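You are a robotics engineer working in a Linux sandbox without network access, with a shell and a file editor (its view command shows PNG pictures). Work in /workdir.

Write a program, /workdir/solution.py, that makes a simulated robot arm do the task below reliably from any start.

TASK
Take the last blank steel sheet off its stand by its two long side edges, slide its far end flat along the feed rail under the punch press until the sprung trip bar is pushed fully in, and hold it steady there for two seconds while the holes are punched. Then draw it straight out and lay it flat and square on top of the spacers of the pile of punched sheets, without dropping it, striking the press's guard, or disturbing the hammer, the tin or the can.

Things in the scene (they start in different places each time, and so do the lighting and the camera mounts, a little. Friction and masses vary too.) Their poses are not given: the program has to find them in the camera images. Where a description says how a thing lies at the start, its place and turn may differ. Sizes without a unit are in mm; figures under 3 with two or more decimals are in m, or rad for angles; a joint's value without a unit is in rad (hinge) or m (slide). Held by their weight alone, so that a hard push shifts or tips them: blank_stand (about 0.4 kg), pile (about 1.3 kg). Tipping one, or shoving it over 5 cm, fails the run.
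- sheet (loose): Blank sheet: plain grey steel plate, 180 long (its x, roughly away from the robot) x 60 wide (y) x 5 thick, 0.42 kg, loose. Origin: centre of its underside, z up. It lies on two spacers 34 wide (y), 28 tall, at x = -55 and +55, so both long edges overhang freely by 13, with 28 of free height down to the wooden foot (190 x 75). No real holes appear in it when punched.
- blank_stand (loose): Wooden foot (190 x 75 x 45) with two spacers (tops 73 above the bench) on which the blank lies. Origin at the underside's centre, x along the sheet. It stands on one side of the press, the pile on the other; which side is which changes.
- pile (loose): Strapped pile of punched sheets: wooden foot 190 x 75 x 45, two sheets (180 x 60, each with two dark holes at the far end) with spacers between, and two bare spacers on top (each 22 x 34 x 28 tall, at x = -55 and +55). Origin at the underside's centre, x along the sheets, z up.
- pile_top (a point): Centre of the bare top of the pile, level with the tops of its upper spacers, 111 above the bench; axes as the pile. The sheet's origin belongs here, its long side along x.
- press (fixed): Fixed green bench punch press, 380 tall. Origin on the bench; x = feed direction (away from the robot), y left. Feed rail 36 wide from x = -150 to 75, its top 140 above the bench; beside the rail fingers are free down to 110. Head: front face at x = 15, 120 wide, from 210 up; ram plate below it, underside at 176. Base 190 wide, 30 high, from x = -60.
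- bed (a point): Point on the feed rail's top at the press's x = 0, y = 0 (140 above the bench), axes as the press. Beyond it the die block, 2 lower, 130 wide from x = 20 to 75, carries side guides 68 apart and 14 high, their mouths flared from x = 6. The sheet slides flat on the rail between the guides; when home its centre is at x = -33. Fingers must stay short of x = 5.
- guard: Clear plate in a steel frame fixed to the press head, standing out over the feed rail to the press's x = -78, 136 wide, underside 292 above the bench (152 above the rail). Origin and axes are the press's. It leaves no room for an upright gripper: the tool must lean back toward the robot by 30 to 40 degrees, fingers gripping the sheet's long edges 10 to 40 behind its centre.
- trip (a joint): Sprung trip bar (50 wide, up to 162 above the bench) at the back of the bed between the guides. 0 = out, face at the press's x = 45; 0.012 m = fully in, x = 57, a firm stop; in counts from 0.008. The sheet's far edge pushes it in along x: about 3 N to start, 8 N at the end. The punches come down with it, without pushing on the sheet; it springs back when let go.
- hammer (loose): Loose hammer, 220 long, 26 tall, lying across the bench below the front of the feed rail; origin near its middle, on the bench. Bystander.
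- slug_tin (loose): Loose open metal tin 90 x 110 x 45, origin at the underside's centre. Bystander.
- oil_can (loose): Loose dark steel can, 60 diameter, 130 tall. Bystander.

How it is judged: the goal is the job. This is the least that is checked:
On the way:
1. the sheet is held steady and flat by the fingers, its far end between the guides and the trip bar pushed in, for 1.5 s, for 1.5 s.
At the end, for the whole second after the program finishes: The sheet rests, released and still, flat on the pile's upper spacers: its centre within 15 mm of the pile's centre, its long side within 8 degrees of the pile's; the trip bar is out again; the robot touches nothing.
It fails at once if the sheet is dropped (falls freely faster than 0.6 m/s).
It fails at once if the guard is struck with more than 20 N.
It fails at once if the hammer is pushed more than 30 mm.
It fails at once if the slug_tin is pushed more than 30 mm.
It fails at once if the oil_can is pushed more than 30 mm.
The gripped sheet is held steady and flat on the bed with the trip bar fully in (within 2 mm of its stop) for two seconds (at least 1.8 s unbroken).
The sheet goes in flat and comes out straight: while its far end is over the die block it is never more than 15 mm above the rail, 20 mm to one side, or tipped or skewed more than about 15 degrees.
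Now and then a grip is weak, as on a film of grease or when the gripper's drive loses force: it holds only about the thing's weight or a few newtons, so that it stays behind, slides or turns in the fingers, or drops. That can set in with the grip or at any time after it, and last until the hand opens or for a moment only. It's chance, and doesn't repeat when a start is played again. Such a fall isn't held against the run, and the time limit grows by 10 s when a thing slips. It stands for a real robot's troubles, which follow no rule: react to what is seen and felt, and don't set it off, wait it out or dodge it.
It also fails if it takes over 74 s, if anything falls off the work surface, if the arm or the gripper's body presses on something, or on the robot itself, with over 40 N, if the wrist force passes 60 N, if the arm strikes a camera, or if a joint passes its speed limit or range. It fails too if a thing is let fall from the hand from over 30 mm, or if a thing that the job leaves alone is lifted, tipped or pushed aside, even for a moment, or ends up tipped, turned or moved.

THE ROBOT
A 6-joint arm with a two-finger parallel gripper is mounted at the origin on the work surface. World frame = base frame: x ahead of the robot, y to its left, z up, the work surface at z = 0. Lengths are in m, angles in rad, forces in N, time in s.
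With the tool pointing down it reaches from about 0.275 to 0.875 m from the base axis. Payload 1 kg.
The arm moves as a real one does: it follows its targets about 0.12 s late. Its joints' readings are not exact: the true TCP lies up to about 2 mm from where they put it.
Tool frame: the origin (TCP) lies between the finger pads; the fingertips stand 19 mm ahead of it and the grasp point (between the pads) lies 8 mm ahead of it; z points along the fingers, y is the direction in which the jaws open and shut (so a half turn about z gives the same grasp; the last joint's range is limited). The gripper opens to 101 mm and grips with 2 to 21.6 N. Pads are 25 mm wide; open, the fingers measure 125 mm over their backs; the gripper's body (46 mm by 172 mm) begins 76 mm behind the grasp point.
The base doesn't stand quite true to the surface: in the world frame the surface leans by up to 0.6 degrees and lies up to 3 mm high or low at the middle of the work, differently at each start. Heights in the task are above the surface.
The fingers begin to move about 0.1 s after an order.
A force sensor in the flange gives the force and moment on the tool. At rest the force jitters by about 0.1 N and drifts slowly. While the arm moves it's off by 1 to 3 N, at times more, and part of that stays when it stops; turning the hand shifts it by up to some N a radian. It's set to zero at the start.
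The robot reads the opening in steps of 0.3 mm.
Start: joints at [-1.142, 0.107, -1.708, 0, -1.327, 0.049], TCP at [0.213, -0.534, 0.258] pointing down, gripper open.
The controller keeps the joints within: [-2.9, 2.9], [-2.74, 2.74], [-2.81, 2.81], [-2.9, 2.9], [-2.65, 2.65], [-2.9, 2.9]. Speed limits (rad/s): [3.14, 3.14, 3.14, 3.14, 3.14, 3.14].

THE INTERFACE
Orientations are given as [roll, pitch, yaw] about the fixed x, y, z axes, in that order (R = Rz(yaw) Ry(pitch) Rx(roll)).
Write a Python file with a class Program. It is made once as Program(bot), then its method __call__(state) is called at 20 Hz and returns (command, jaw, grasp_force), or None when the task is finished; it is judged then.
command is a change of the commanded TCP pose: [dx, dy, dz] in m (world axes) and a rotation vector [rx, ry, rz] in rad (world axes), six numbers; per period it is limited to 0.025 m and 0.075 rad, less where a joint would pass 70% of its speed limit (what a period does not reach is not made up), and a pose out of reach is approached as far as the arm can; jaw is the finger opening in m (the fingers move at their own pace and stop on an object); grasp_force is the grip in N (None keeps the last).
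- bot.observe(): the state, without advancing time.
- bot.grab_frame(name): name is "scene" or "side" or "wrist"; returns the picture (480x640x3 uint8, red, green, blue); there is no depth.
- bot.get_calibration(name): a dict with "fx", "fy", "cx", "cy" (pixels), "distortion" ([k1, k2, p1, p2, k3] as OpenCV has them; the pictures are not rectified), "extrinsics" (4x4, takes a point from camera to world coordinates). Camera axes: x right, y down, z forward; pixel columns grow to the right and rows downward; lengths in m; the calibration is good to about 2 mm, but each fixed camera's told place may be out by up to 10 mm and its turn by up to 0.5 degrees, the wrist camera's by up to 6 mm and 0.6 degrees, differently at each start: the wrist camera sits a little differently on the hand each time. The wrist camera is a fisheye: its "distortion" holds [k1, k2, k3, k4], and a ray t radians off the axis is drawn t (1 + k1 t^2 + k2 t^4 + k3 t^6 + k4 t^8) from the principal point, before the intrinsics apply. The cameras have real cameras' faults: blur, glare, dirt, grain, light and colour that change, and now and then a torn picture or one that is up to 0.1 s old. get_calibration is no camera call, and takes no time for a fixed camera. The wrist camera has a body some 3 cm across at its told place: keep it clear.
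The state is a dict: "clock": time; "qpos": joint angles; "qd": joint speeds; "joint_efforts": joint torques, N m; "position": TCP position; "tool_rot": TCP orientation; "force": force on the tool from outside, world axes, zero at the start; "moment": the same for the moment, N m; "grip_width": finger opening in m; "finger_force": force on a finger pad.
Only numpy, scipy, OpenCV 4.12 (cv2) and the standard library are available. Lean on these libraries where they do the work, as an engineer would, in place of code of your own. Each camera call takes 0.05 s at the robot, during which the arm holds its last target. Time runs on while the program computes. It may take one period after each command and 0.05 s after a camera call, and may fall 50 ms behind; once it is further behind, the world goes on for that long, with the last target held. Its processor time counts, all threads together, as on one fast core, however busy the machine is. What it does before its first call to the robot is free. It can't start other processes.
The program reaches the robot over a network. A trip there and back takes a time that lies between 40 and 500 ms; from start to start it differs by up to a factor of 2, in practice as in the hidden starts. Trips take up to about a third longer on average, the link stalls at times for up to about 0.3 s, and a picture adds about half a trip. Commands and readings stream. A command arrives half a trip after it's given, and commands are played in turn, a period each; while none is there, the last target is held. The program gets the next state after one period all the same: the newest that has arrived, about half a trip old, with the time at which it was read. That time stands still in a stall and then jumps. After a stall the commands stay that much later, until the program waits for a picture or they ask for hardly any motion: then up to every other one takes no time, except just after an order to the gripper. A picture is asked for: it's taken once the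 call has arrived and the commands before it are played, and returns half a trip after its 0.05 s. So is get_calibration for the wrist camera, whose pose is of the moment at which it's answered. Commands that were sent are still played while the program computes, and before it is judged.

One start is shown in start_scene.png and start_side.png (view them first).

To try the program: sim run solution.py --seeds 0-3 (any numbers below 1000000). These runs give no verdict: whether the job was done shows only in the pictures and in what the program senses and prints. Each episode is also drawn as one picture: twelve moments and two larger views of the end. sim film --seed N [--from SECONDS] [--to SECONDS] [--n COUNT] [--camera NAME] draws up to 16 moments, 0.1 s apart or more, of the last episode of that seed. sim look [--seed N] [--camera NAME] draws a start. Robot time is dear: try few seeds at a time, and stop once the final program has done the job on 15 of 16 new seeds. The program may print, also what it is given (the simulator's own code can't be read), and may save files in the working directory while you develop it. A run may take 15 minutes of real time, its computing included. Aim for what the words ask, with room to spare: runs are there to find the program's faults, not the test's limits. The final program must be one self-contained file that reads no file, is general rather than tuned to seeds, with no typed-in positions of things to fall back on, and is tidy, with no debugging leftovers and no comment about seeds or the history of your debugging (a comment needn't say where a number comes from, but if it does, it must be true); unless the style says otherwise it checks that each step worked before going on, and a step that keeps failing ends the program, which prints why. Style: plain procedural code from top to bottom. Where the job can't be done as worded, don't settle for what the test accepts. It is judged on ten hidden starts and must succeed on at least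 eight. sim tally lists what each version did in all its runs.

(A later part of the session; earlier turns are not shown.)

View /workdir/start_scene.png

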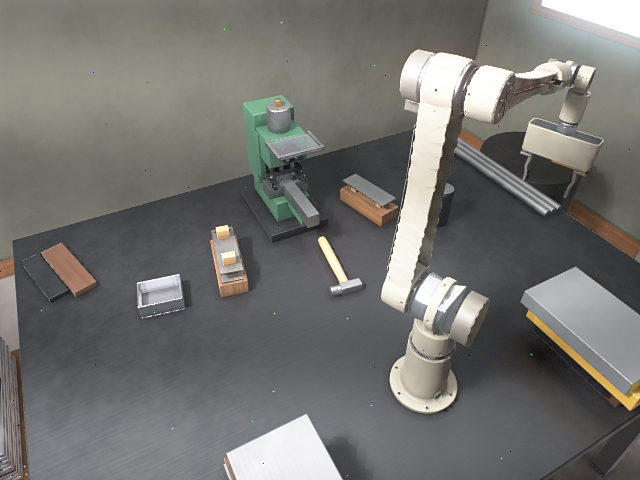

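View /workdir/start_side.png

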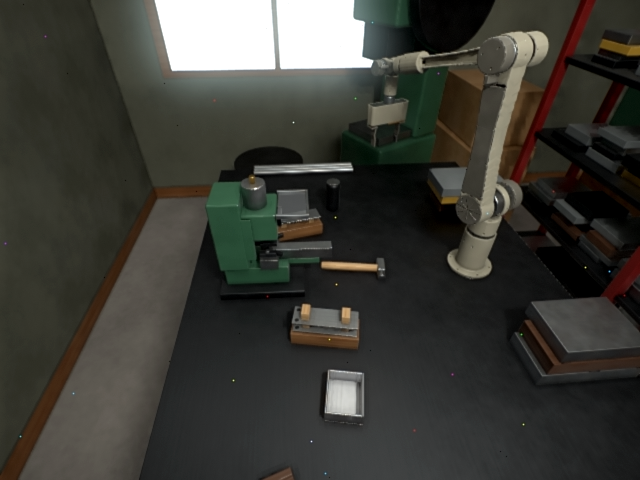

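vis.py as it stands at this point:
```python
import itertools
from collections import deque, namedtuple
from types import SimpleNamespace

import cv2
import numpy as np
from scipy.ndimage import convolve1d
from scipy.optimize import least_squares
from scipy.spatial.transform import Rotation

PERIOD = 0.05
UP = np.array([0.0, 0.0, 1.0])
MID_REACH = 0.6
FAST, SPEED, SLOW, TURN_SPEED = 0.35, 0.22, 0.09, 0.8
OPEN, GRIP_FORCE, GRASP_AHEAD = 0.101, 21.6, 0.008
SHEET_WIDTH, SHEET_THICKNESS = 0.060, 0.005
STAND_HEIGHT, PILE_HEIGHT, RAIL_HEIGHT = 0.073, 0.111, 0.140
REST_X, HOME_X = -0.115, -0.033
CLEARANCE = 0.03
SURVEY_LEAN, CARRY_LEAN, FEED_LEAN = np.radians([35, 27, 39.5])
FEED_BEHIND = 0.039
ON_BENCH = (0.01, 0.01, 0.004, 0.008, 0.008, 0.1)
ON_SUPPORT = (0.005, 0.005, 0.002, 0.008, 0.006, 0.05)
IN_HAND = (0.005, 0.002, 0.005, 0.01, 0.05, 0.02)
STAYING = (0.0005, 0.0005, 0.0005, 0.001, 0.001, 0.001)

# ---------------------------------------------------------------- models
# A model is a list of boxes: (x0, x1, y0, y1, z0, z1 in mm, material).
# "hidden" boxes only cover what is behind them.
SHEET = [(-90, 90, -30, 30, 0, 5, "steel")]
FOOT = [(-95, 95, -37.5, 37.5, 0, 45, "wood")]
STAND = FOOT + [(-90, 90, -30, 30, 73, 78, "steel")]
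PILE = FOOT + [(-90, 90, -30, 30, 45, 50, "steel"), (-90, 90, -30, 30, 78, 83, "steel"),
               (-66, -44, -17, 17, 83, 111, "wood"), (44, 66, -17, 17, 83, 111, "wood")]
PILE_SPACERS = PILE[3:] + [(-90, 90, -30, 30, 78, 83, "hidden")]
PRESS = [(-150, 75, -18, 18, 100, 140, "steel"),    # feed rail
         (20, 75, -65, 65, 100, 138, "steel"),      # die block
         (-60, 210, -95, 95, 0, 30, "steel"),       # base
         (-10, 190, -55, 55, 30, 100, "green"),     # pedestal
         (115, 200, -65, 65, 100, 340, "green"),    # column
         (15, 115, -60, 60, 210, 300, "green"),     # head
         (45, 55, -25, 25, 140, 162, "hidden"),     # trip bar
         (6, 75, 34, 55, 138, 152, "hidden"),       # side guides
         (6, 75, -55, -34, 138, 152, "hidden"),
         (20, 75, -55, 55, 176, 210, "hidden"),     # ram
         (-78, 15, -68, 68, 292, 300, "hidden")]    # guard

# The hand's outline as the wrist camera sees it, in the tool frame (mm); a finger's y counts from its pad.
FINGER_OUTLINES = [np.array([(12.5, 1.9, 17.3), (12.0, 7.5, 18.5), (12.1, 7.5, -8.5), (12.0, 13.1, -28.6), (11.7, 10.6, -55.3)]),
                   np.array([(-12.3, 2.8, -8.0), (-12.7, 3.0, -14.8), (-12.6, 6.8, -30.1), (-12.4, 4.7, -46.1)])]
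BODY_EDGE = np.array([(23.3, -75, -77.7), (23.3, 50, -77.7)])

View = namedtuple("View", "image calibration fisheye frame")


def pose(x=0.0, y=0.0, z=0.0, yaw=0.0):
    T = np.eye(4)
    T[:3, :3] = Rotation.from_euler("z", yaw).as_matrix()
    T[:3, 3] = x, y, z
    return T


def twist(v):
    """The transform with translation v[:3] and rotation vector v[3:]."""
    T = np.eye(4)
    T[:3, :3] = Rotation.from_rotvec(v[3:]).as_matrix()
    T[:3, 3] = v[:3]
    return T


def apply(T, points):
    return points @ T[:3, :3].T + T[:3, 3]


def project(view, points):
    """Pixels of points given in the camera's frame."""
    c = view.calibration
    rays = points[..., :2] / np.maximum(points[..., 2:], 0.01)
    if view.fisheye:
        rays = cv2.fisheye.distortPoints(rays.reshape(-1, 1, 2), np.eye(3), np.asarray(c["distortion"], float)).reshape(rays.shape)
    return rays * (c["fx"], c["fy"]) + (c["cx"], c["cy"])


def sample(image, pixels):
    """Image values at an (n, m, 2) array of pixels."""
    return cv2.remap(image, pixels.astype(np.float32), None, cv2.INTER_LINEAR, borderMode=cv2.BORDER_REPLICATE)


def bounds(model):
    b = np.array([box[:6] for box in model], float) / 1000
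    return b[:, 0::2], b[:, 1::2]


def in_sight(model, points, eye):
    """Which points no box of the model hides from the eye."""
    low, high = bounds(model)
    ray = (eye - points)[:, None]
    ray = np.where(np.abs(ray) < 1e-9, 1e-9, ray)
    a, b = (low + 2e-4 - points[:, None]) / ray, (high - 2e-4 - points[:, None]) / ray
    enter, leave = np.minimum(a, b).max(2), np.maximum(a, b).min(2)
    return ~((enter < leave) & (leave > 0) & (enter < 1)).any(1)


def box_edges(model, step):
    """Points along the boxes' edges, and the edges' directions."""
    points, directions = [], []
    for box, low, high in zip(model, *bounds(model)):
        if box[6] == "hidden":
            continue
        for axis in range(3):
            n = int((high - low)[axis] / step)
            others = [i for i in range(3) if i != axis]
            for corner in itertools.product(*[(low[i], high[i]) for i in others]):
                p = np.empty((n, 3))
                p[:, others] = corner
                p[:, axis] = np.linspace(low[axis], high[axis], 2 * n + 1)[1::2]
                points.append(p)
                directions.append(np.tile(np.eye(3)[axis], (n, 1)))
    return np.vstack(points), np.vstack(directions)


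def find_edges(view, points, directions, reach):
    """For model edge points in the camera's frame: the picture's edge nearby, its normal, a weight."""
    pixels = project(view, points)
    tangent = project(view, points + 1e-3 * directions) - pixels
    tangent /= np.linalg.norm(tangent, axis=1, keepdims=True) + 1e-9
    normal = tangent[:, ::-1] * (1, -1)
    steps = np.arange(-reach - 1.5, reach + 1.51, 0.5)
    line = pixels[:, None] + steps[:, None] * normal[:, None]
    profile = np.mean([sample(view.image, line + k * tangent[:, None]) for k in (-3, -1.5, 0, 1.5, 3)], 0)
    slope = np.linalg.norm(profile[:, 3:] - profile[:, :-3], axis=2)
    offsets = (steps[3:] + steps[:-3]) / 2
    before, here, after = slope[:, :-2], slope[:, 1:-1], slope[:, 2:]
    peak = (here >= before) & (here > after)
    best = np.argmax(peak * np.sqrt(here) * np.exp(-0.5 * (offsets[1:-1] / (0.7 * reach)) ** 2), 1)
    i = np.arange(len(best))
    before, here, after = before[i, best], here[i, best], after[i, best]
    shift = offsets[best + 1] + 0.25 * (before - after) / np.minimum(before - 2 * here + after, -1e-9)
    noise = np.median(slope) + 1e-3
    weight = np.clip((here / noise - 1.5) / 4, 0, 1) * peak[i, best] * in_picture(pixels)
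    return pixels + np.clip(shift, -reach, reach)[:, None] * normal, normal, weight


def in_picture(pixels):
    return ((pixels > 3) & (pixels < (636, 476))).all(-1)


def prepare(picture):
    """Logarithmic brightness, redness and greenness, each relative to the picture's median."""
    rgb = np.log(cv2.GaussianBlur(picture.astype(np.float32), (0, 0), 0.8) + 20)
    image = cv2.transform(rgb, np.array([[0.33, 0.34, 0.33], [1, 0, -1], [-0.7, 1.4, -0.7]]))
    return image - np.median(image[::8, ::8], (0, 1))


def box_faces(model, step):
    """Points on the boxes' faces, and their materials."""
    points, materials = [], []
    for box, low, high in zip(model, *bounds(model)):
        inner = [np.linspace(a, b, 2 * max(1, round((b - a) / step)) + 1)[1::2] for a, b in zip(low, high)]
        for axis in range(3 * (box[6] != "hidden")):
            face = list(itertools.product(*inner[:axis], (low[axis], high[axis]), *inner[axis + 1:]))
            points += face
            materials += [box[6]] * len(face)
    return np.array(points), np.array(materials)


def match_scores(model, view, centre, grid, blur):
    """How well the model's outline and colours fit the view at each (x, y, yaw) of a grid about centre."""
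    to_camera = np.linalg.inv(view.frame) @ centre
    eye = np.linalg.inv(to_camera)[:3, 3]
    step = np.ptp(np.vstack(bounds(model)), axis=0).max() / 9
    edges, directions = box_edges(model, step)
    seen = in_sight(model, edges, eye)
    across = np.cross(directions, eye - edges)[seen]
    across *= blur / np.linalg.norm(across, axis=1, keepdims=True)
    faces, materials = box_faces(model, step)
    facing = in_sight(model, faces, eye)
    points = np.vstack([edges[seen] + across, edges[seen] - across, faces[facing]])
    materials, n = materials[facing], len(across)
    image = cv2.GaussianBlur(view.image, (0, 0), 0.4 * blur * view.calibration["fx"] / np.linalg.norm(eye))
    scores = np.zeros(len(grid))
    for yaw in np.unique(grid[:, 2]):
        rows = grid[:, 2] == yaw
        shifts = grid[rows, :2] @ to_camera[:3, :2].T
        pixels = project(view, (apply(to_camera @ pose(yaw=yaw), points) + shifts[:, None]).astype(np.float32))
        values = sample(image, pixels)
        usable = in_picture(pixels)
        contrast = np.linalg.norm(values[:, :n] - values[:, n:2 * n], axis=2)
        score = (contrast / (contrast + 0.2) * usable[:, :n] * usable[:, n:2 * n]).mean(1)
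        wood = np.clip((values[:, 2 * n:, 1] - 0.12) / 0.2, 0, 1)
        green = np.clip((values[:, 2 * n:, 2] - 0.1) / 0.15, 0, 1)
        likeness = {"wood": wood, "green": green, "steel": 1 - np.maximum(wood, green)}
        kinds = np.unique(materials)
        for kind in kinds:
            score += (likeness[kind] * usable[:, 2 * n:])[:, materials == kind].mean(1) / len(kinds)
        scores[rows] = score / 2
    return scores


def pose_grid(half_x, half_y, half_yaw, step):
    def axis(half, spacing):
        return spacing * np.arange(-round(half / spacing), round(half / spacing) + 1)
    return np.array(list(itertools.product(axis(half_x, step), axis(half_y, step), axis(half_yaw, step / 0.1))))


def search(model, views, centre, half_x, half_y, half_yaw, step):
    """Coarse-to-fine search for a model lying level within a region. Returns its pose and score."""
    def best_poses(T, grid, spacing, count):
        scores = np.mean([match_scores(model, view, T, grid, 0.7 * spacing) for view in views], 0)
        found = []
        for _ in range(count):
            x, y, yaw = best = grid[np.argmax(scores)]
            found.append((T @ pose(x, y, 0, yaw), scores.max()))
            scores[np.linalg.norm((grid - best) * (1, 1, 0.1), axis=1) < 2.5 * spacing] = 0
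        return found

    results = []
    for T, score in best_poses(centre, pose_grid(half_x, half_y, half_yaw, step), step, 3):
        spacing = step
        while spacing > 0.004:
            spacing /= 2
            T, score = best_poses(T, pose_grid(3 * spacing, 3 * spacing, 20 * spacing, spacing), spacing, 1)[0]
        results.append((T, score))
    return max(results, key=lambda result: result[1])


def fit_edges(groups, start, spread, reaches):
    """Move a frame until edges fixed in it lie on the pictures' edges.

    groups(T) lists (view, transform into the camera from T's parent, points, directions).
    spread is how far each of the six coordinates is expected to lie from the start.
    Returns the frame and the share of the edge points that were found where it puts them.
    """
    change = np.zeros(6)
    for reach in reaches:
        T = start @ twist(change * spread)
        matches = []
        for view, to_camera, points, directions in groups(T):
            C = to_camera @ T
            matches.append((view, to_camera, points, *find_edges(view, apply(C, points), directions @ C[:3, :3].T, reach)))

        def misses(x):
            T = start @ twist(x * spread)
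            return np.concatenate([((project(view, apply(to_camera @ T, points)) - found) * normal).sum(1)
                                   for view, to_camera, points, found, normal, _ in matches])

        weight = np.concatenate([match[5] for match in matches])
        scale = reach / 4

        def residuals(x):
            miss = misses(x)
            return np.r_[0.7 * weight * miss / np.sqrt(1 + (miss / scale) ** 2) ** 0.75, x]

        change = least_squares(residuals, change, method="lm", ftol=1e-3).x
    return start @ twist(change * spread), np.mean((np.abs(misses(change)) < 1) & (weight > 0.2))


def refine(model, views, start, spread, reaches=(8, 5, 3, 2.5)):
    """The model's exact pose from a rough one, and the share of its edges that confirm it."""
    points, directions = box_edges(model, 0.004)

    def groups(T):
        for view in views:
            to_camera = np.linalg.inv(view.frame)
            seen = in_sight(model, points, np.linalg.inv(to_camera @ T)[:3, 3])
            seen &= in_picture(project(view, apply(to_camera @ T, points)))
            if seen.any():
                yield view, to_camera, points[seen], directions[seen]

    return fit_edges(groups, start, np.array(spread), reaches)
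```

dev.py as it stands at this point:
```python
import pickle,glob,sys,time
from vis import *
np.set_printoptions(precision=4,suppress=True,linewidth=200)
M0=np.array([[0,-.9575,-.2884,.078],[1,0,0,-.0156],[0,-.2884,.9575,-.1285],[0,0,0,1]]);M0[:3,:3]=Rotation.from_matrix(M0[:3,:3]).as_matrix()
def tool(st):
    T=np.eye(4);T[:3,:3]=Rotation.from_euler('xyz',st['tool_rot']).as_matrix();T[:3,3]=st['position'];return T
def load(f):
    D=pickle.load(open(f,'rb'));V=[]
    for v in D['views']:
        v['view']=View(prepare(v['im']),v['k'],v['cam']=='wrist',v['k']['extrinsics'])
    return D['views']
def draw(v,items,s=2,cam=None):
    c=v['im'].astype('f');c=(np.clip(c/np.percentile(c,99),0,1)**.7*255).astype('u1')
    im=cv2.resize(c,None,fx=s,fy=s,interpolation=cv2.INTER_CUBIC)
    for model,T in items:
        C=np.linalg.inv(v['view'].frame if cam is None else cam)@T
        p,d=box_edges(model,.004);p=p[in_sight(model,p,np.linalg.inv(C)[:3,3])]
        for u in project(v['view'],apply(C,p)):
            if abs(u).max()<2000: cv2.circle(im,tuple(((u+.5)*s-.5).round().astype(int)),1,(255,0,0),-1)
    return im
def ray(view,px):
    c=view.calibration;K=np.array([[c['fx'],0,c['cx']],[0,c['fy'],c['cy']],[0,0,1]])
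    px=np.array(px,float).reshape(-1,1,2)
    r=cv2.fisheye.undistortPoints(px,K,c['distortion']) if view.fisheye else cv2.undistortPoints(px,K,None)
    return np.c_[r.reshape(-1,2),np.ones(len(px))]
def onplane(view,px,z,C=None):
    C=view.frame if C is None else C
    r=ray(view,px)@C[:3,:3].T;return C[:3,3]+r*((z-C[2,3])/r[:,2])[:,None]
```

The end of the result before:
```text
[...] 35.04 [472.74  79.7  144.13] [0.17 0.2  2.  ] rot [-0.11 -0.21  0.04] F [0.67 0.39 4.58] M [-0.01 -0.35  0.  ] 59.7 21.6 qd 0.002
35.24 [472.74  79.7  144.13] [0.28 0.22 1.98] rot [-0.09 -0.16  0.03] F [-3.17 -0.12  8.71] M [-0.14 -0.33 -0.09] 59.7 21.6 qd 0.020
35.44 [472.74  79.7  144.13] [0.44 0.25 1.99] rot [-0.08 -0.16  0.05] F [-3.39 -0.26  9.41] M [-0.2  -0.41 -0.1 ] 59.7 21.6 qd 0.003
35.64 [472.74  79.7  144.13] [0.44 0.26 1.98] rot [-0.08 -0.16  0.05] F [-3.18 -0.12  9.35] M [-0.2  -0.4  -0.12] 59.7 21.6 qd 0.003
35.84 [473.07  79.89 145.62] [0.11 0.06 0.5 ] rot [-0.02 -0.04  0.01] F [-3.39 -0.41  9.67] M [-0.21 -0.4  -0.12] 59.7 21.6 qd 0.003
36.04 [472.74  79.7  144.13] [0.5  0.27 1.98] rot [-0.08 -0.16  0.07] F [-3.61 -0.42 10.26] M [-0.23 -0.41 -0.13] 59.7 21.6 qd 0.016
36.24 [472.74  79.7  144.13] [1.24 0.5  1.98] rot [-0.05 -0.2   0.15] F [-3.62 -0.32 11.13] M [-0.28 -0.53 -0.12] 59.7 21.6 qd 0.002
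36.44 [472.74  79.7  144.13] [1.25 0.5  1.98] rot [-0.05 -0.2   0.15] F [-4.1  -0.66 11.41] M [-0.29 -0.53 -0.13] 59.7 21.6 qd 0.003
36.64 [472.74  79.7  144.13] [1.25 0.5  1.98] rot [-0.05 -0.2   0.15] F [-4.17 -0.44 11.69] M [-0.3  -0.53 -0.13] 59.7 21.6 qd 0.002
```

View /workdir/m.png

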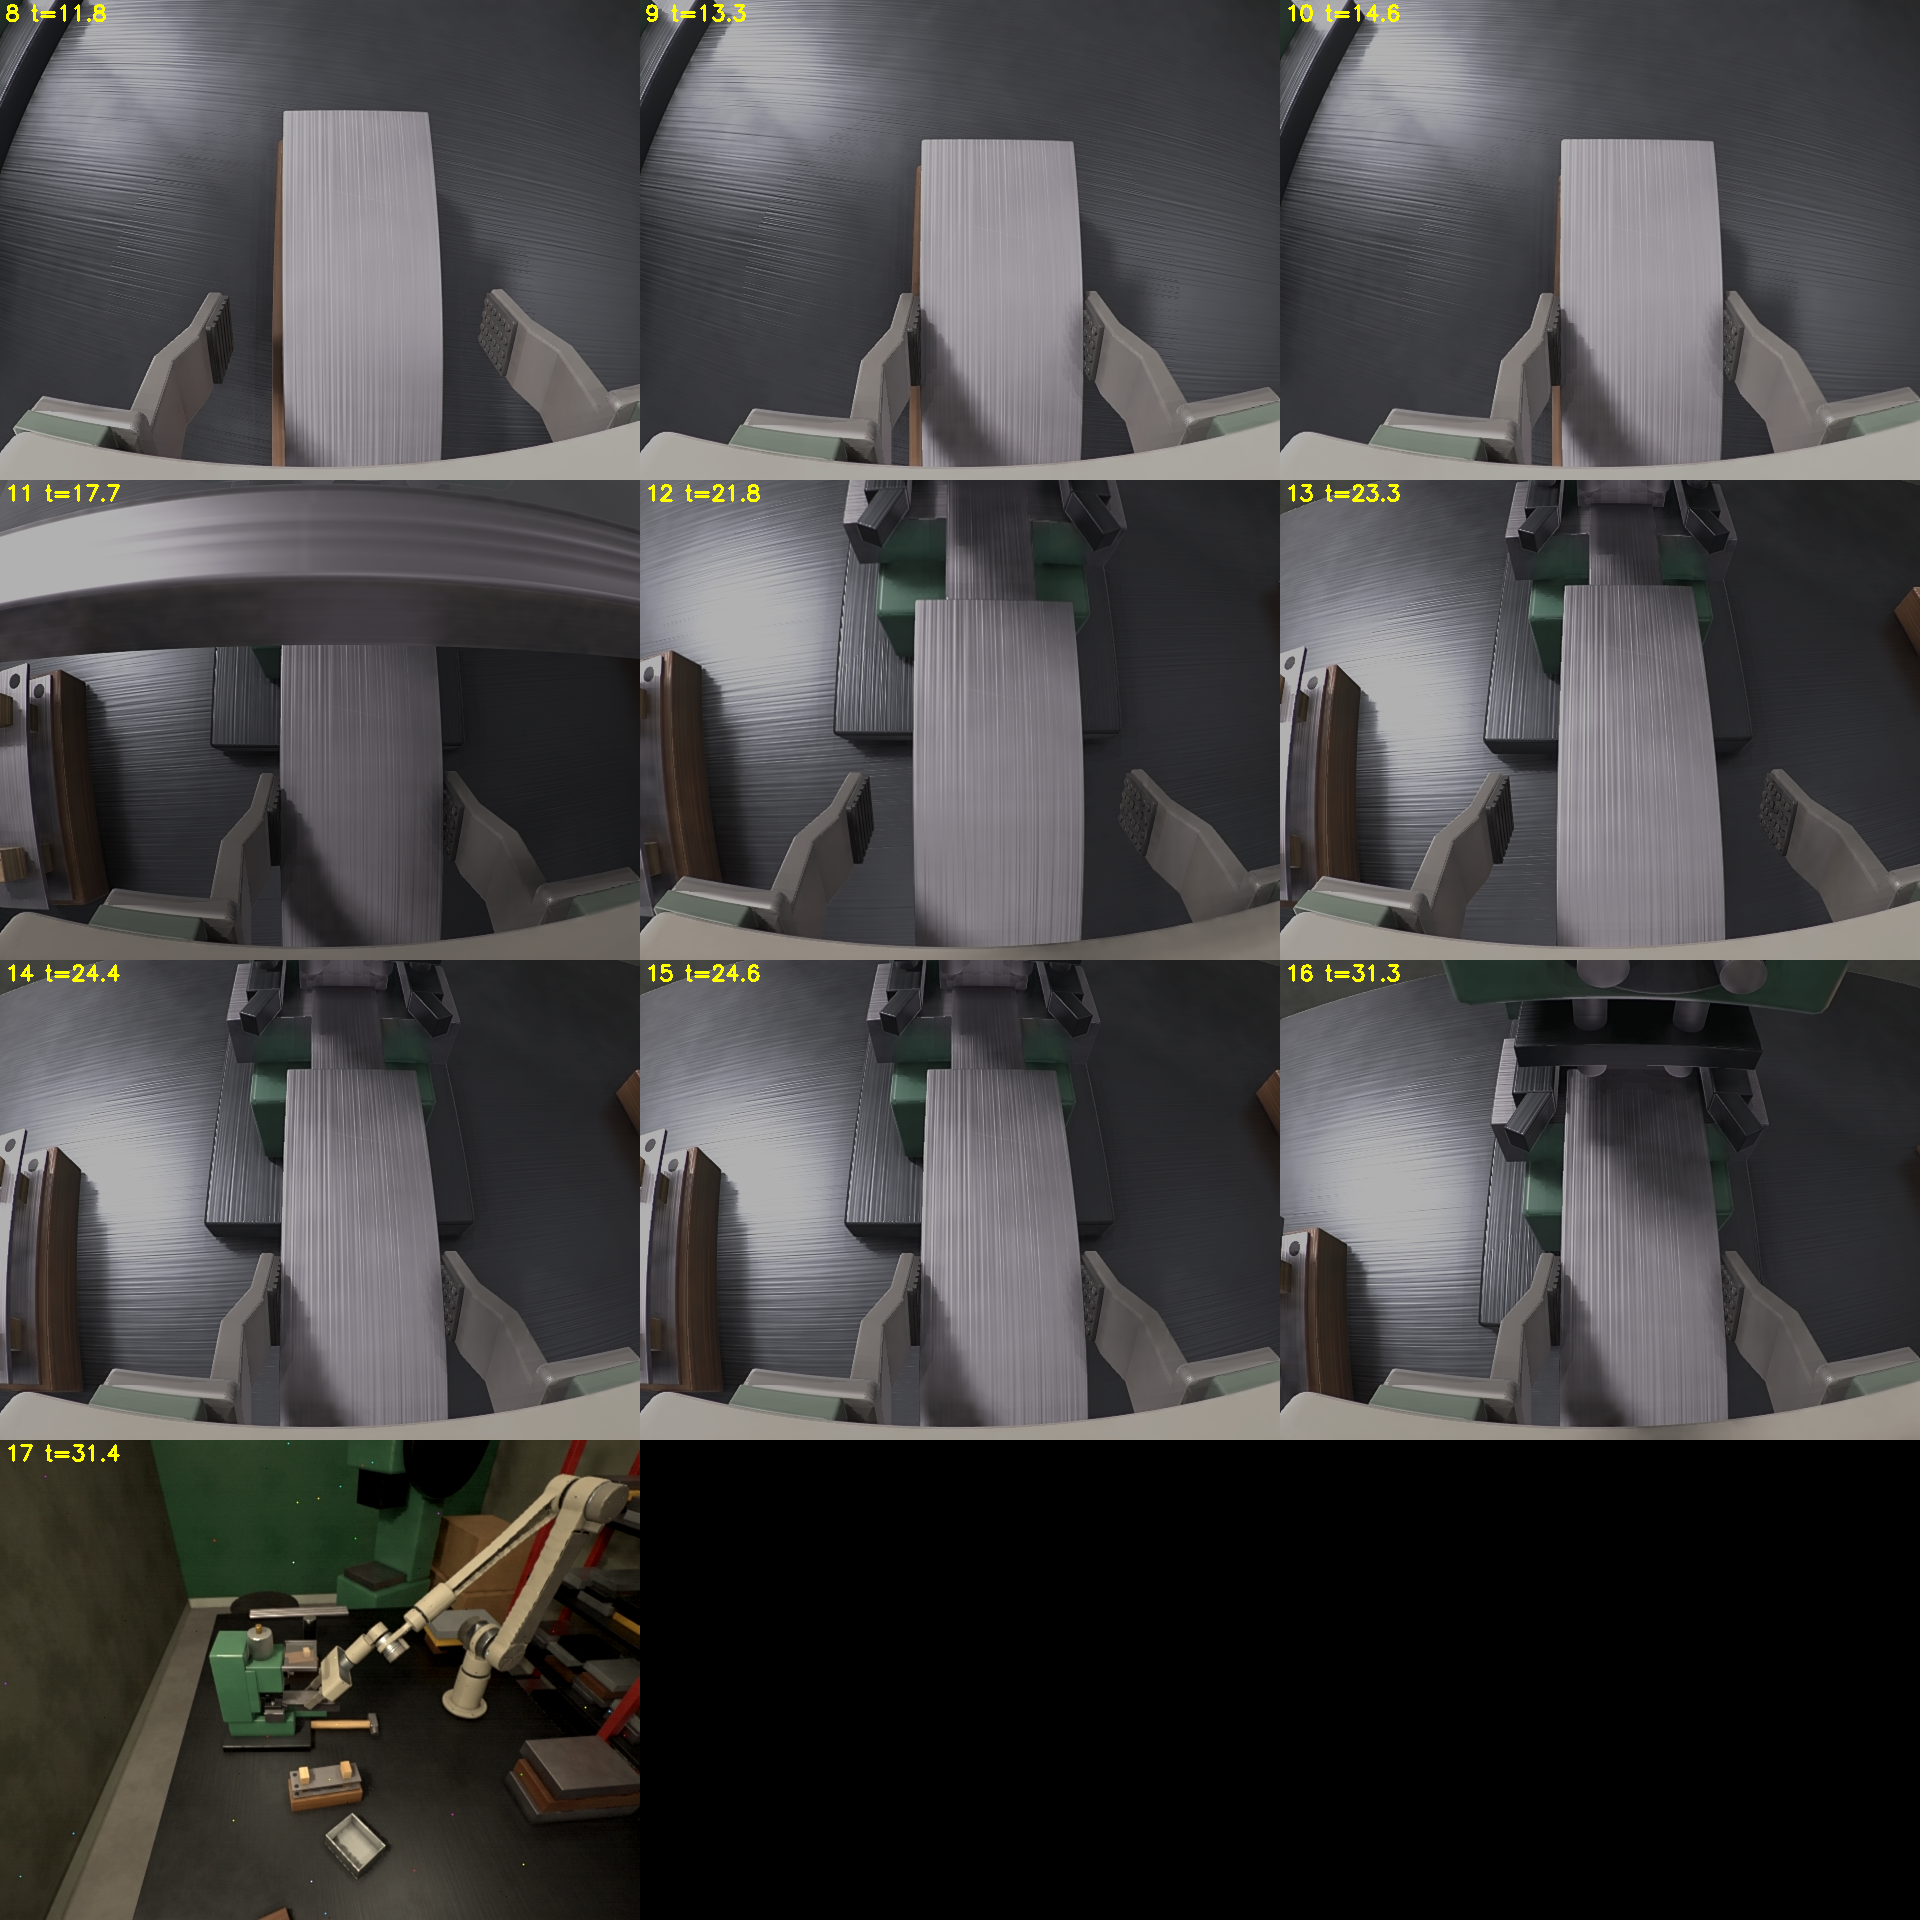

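```bash
cd /workdir; python3 - <<'E'
s=open('vis.py').read()
s=s.replace('View = namedtuple("View", "image calibration fisheye frame")','View = namedtuple("View", "image calibration fisheye frame clear")')
s=s.replace(" * peak[i, best] * in_picture(pixels)"," * peak[i, best] * in_clear(view, pixels)")
s=s.replace('''def in_picture(pixels):
    return ((pixels > 3) & (pixels < (636, 476))).all(-1)
''','''def in_clear(view, pixels):
    """Which pixels lie in the picture and are not covered by the hand."""
    grid = pixels.astype(np.float32).reshape(-1, pixels.shape[-2], 2)
    return cv2.remap(view.clear, grid, None, cv2.INTER_NEAREST).reshape(pixels.shape[:-1]) > 0
''')
s=s.replace("n = int((high - low)[axis] / step)","n = max(int((high - low)[axis] / step), 4 * ((high - low)[axis] > 0.02))")
a=s.index("def match_scores");b=s.index("def pose_grid")
s=s[:a]+'''def match_scores(model, view, centre, grid, blur):
    """How well the model's outline and colours fit the view at each (x, y, yaw) of a grid about centre."""
    to_camera = np.linalg.inv(view.frame) @ centre
    eye = np.linalg.inv(to_camera)[:3, 3]
    step = np.ptp(np.vstack(bounds(model)), axis=0).max() / 8
    edges, directions = box_edges(model, step)
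    seen = in_sight(model, edges, eye)
    across = np.cross(directions, eye - edges)[seen]
    across *= blur / np.linalg.norm(across, axis=1, keepdims=True)
    faces, materials = box_faces(model, 1.3 * step)
    facing = in_sight(model, faces, eye)
    points = np.vstack([edges[seen] + across, edges[seen] - across, faces[facing]])
    lengthwise, materials, n = directions[seen, 0] > 0, materials[facing], len(across)
    image = cv2.GaussianBlur(view.image, (0, 0), 0.4 * blur * view.calibration["fx"] / np.linalg.norm(eye))
    scores = np.zeros(len(grid))
    for yaw in np.unique(grid[:, 2]):
        rows = grid[:, 2] == yaw
        shifts = grid[rows, :2] @ to_camera[:3, :2].T
        pixels = project(view, (apply(to_camera @ pose(yaw=yaw), points) + shifts[:, None]).astype(np.float32))
        values, clear = sample(image, pixels), in_clear(view, pixels)
        contrast = np.linalg.norm(values[:, :n] - values[:, n:2 * n], axis=2)
        outline = np.where(clear[:, :n] & clear[:, n:2 * n], contrast / (contrast + 0.2), 0.35)
        wood = np.clip((values[:, 2 * n:, 1] - 0.12) / 0.2, 0, 1)
        green = np.clip((values[:, 2 * n:, 2] - 0.1) / 0.15, 0, 1)
        likeness = {"wood": wood, "green": green, "steel": 1 - np.maximum(wood, green)}
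        colours = [np.where(clear[:, 2 * n:], likeness[kind], 0.7 if kind == "steel" else 0.3)[:, materials == kind].mean(1)
                   for kind in np.unique(materials)]
        scores[rows] = (outline[:, lengthwise].mean(1) + outline[:, ~lengthwise].mean(1)) / 4 + np.mean(colours, 0) / 2
    return scores


'''+s[b:]
s=s.replace('''    return start @ twist(change * spread), np.mean((np.abs(misses(change)) < 1) & (weight > 0.2))
''','''    confirmed = (np.abs(misses(change)) < 1) & (weight > 0.1)
    lengthwise = np.abs(np.vstack(headings)[:, 0]) > 0.5
    shares = [confirmed[group].sum() / max(group.sum(), 1) for group in (lengthwise, ~lengthwise)]
    return start @ twist(change * spread), np.sqrt(np.prod(shares))
''')
s=s.replace("        matches = []\n","        matches, headings = [], []\n").replace("            C = to_camera @ T\n","            C = to_camera @ T\n            headings.append(directions)\n")
s=s.replace("seen &= in_picture(project(view, apply(to_camera @ T, points)))","seen &= in_clear(view, project(view, apply(to_camera @ T, points)))")
s=s.replace("        def misses(x):","        if not matches:\n            return start, 0.0\n\n        def misses(x):")
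s=s.replace('''PILE_SPACERS = PILE[3:] + [(-90, 90, -30, 30, 78, 83, "hidden")]\n''','')
s+='''

def whole_picture():
    clear = np.zeros((480, 640), np.uint8)
    clear[4:-4, 4:-4] = 1
    return clear


def without_hand(view, mount, opening):
    """The view with the fingers and the gripper's body masked out."""
    clear = whole_picture()
    finger = np.vstack([*FINGER_OUTLINES, PAD_CORNERS]) / 1000
    carriage = np.array(list(itertools.product((-13, 15), (4, 45), (-52, -78)))) / 1000
    parts = [(part + (0, opening / 2, 0)) * (1, side, 1) for part in (finger, carriage) for side in (-1, 1)]
    outlines = [cv2.convexHull(project(view, apply(np.linalg.inv(mount), part)).astype(np.int32)) for part in parts]
    body = project(view, apply(np.linalg.inv(mount), np.linspace(*BODY_EDGE / 1000, 12)))
    outlines.append(np.vstack([body, (640, 480), (0, 480)]).astype(np.int32))
    for outline in outlines:
        cv2.fillPoly(clear, [outline], 0)
    return view._replace(clear=cv2.erode(clear, np.ones((7, 7), np.uint8)))
'''
s=s.replace("BODY_EDGE =","PAD_CORNERS = np.array(list(itertools.product((-12.5, 12.5), (0,), (-8, 19))))\nBODY_EDGE =")
open('vis.py','w').write(s)
s=open('dev.py').read()
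s=s.replace("v['k']['extrinsics'])","v['k']['extrinsics'] if v.get('mount') is None or v['cam']!='wrist' else tool(v['st'])@v['mount'],whole_picture())\n        if v['cam']=='wrist': v['raw']=v['view'];v['view']=without_hand(v['view'],M0 if v.get('mount') is None else v['mount'],v['st']['grip_width'])")
s=s.replace("    for model,T in items:","    im[cv2.resize(v['view'].clear,None,fx=s,fy=s)==0,2]=255\n    for model,T in items:")
open('dev.py','w').write(s)
E
cat > t11.py <<'E'
from dev import *
V=load('data/r_179922377658.pkl')
def gp(sheet, behind, lean):
    turn = twist(np.r_[0, 0, 0, 0, -lean, 0]) @ twist(np.r_[0, 0, 0, np.pi, 0, 0])
    return sheet @ pose(-behind, 0, SHEET_THICKNESS / 2) @ turn @ pose(z=-GRASP_AHEAD)
ims=[]
for i,d,l in ((8,0,27),(9,0,27),(10,0,27),(12,0,27),(13,.039,39.5),(14,.039,39.5)):
    v=V[i];E=tool(v['st'])@np.linalg.inv(gp(np.eye(4),d,np.radians(l)));t=time.process_time()
    r,s=search(SHEET,[v['view']],E,.03,.012,.12,.006);T,q=refine(SHEET,[v['view']],r,IN_HAND,(5,3,2.5))
    D=np.linalg.inv(E)@T;print(i,D[:3,3]*1e3,Rotation.from_matrix(D[:3,:3]).as_rotvec(degrees=True),s,q,T[:3,3],time.process_time()-t)
    ims.append(draw(v,[(SHEET,T)],1))
P=pose(.633,.068,-.001,np.radians(-3.9))
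for i in (4,12,13):
    v=V[i];v['view']=v['view']._replace(frame=tool(v['st'])@V[8]['mount'])
    m=PRESS+([(-215,-25,-32,32,140,146,'hidden')] if i>4 else [])
    r,s=search(m,[v['view']],P,.03,.03,.12,.006);T,q=refine(m,[v['view']],r,ON_BENCH);print(i,r[:3,3],T[:3,3],Rotation.from_matrix(T[:3,:3]).as_rotvec(degrees=True),s,q)
    ims.append(draw(v,[(m,T)],1))
    if i==4: P4=T
cv2.imwrite('m.png',np.vstack([np.hstack(ims[i:i+3]) for i in (0,3,6)])[...,::-1])
v=V[11];C=np.linalg.inv(T)@v['view'].frame;print('cam in press',C[:3,3])
for z in (.292,.296,.300,.302,.304): print(z,onplane(v['view'],[(320,165),(320,96),(320,12)],z,C)[:,0])
E
python3 t11.py
```

View /workdir/m.png

```text
8 [-0.9727 -0.8646 -3.3027] [ 0.0159 -0.7834  0.4875] 0.7780574560165405 0.9472705149910603 [ 0.6005 -0.2959  0.0693] 0.05581748600000003
9 [-15.6421  -0.2026  -0.389 ] [ 0.0092 -0.9383  0.1052] 0.7244340181350708 0.9636241116594315 [ 0.6006 -0.2963  0.0693] 0.046492524000000035
10 [-15.669   -0.1117  -0.0525] [ 0.0052 -0.8643  0.0693] 0.7240797281265259 0.9400643223910575 [ 0.6001 -0.2957  0.081 ] 0.053333874
12 [34.0701  0.5629  3.8917] [-0.0347  1.158  -0.7428] 0.720356285572052 0.3857942577363297 [0.5486 0.0726 0.134 ] 0.05422900599999991
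13 [-25.1337   0.9961  -0.6939] [-0.0301 -1.3228  0.3048] 0.775151252746582 0.7157378722370265 [0.5039 0.0775 0.137 ] 0.05020913699999996
14 [-27.7234  -0.1167  -0.5477] [-0.0079 -1.2496  0.1195] 0.745807409286499 0.7302967433402214 [0.5039 0.0771 0.1371] 0.048150565999999895
4 [ 0.624   0.0686 -0.001 ] [ 0.6208  0.0685 -0.0013] [-0.5057 -0.4908 -4.0237] 0.5627506375312805 0.5538840435622928
12 [ 0.5959  0.0528 -0.001 ] [ 0.5971  0.0519 -0.0017] [ 0.1307 -0.0561 -9.3751] 0.4876570403575897 0.2616631981194842
13 [ 0.6237  0.0692 -0.001 ] [ 0.6215  0.069  -0.0029] [-0.5721 -0.3389 -3.7691] 0.5248235464096069 0.5488916571437857
cam in press [-0.0954  0.0119  0.3285]
0.292 [-0.082  -0.0746 -0.0635]
0.296 [-0.0835 -0.0769 -0.067 ]
0.3 [-0.0849 -0.0792 -0.0705]
0.302 [-0.0857 -0.0804 -0.0722]
0.304 [-0.0864 -0.0815 -0.074 ]
```

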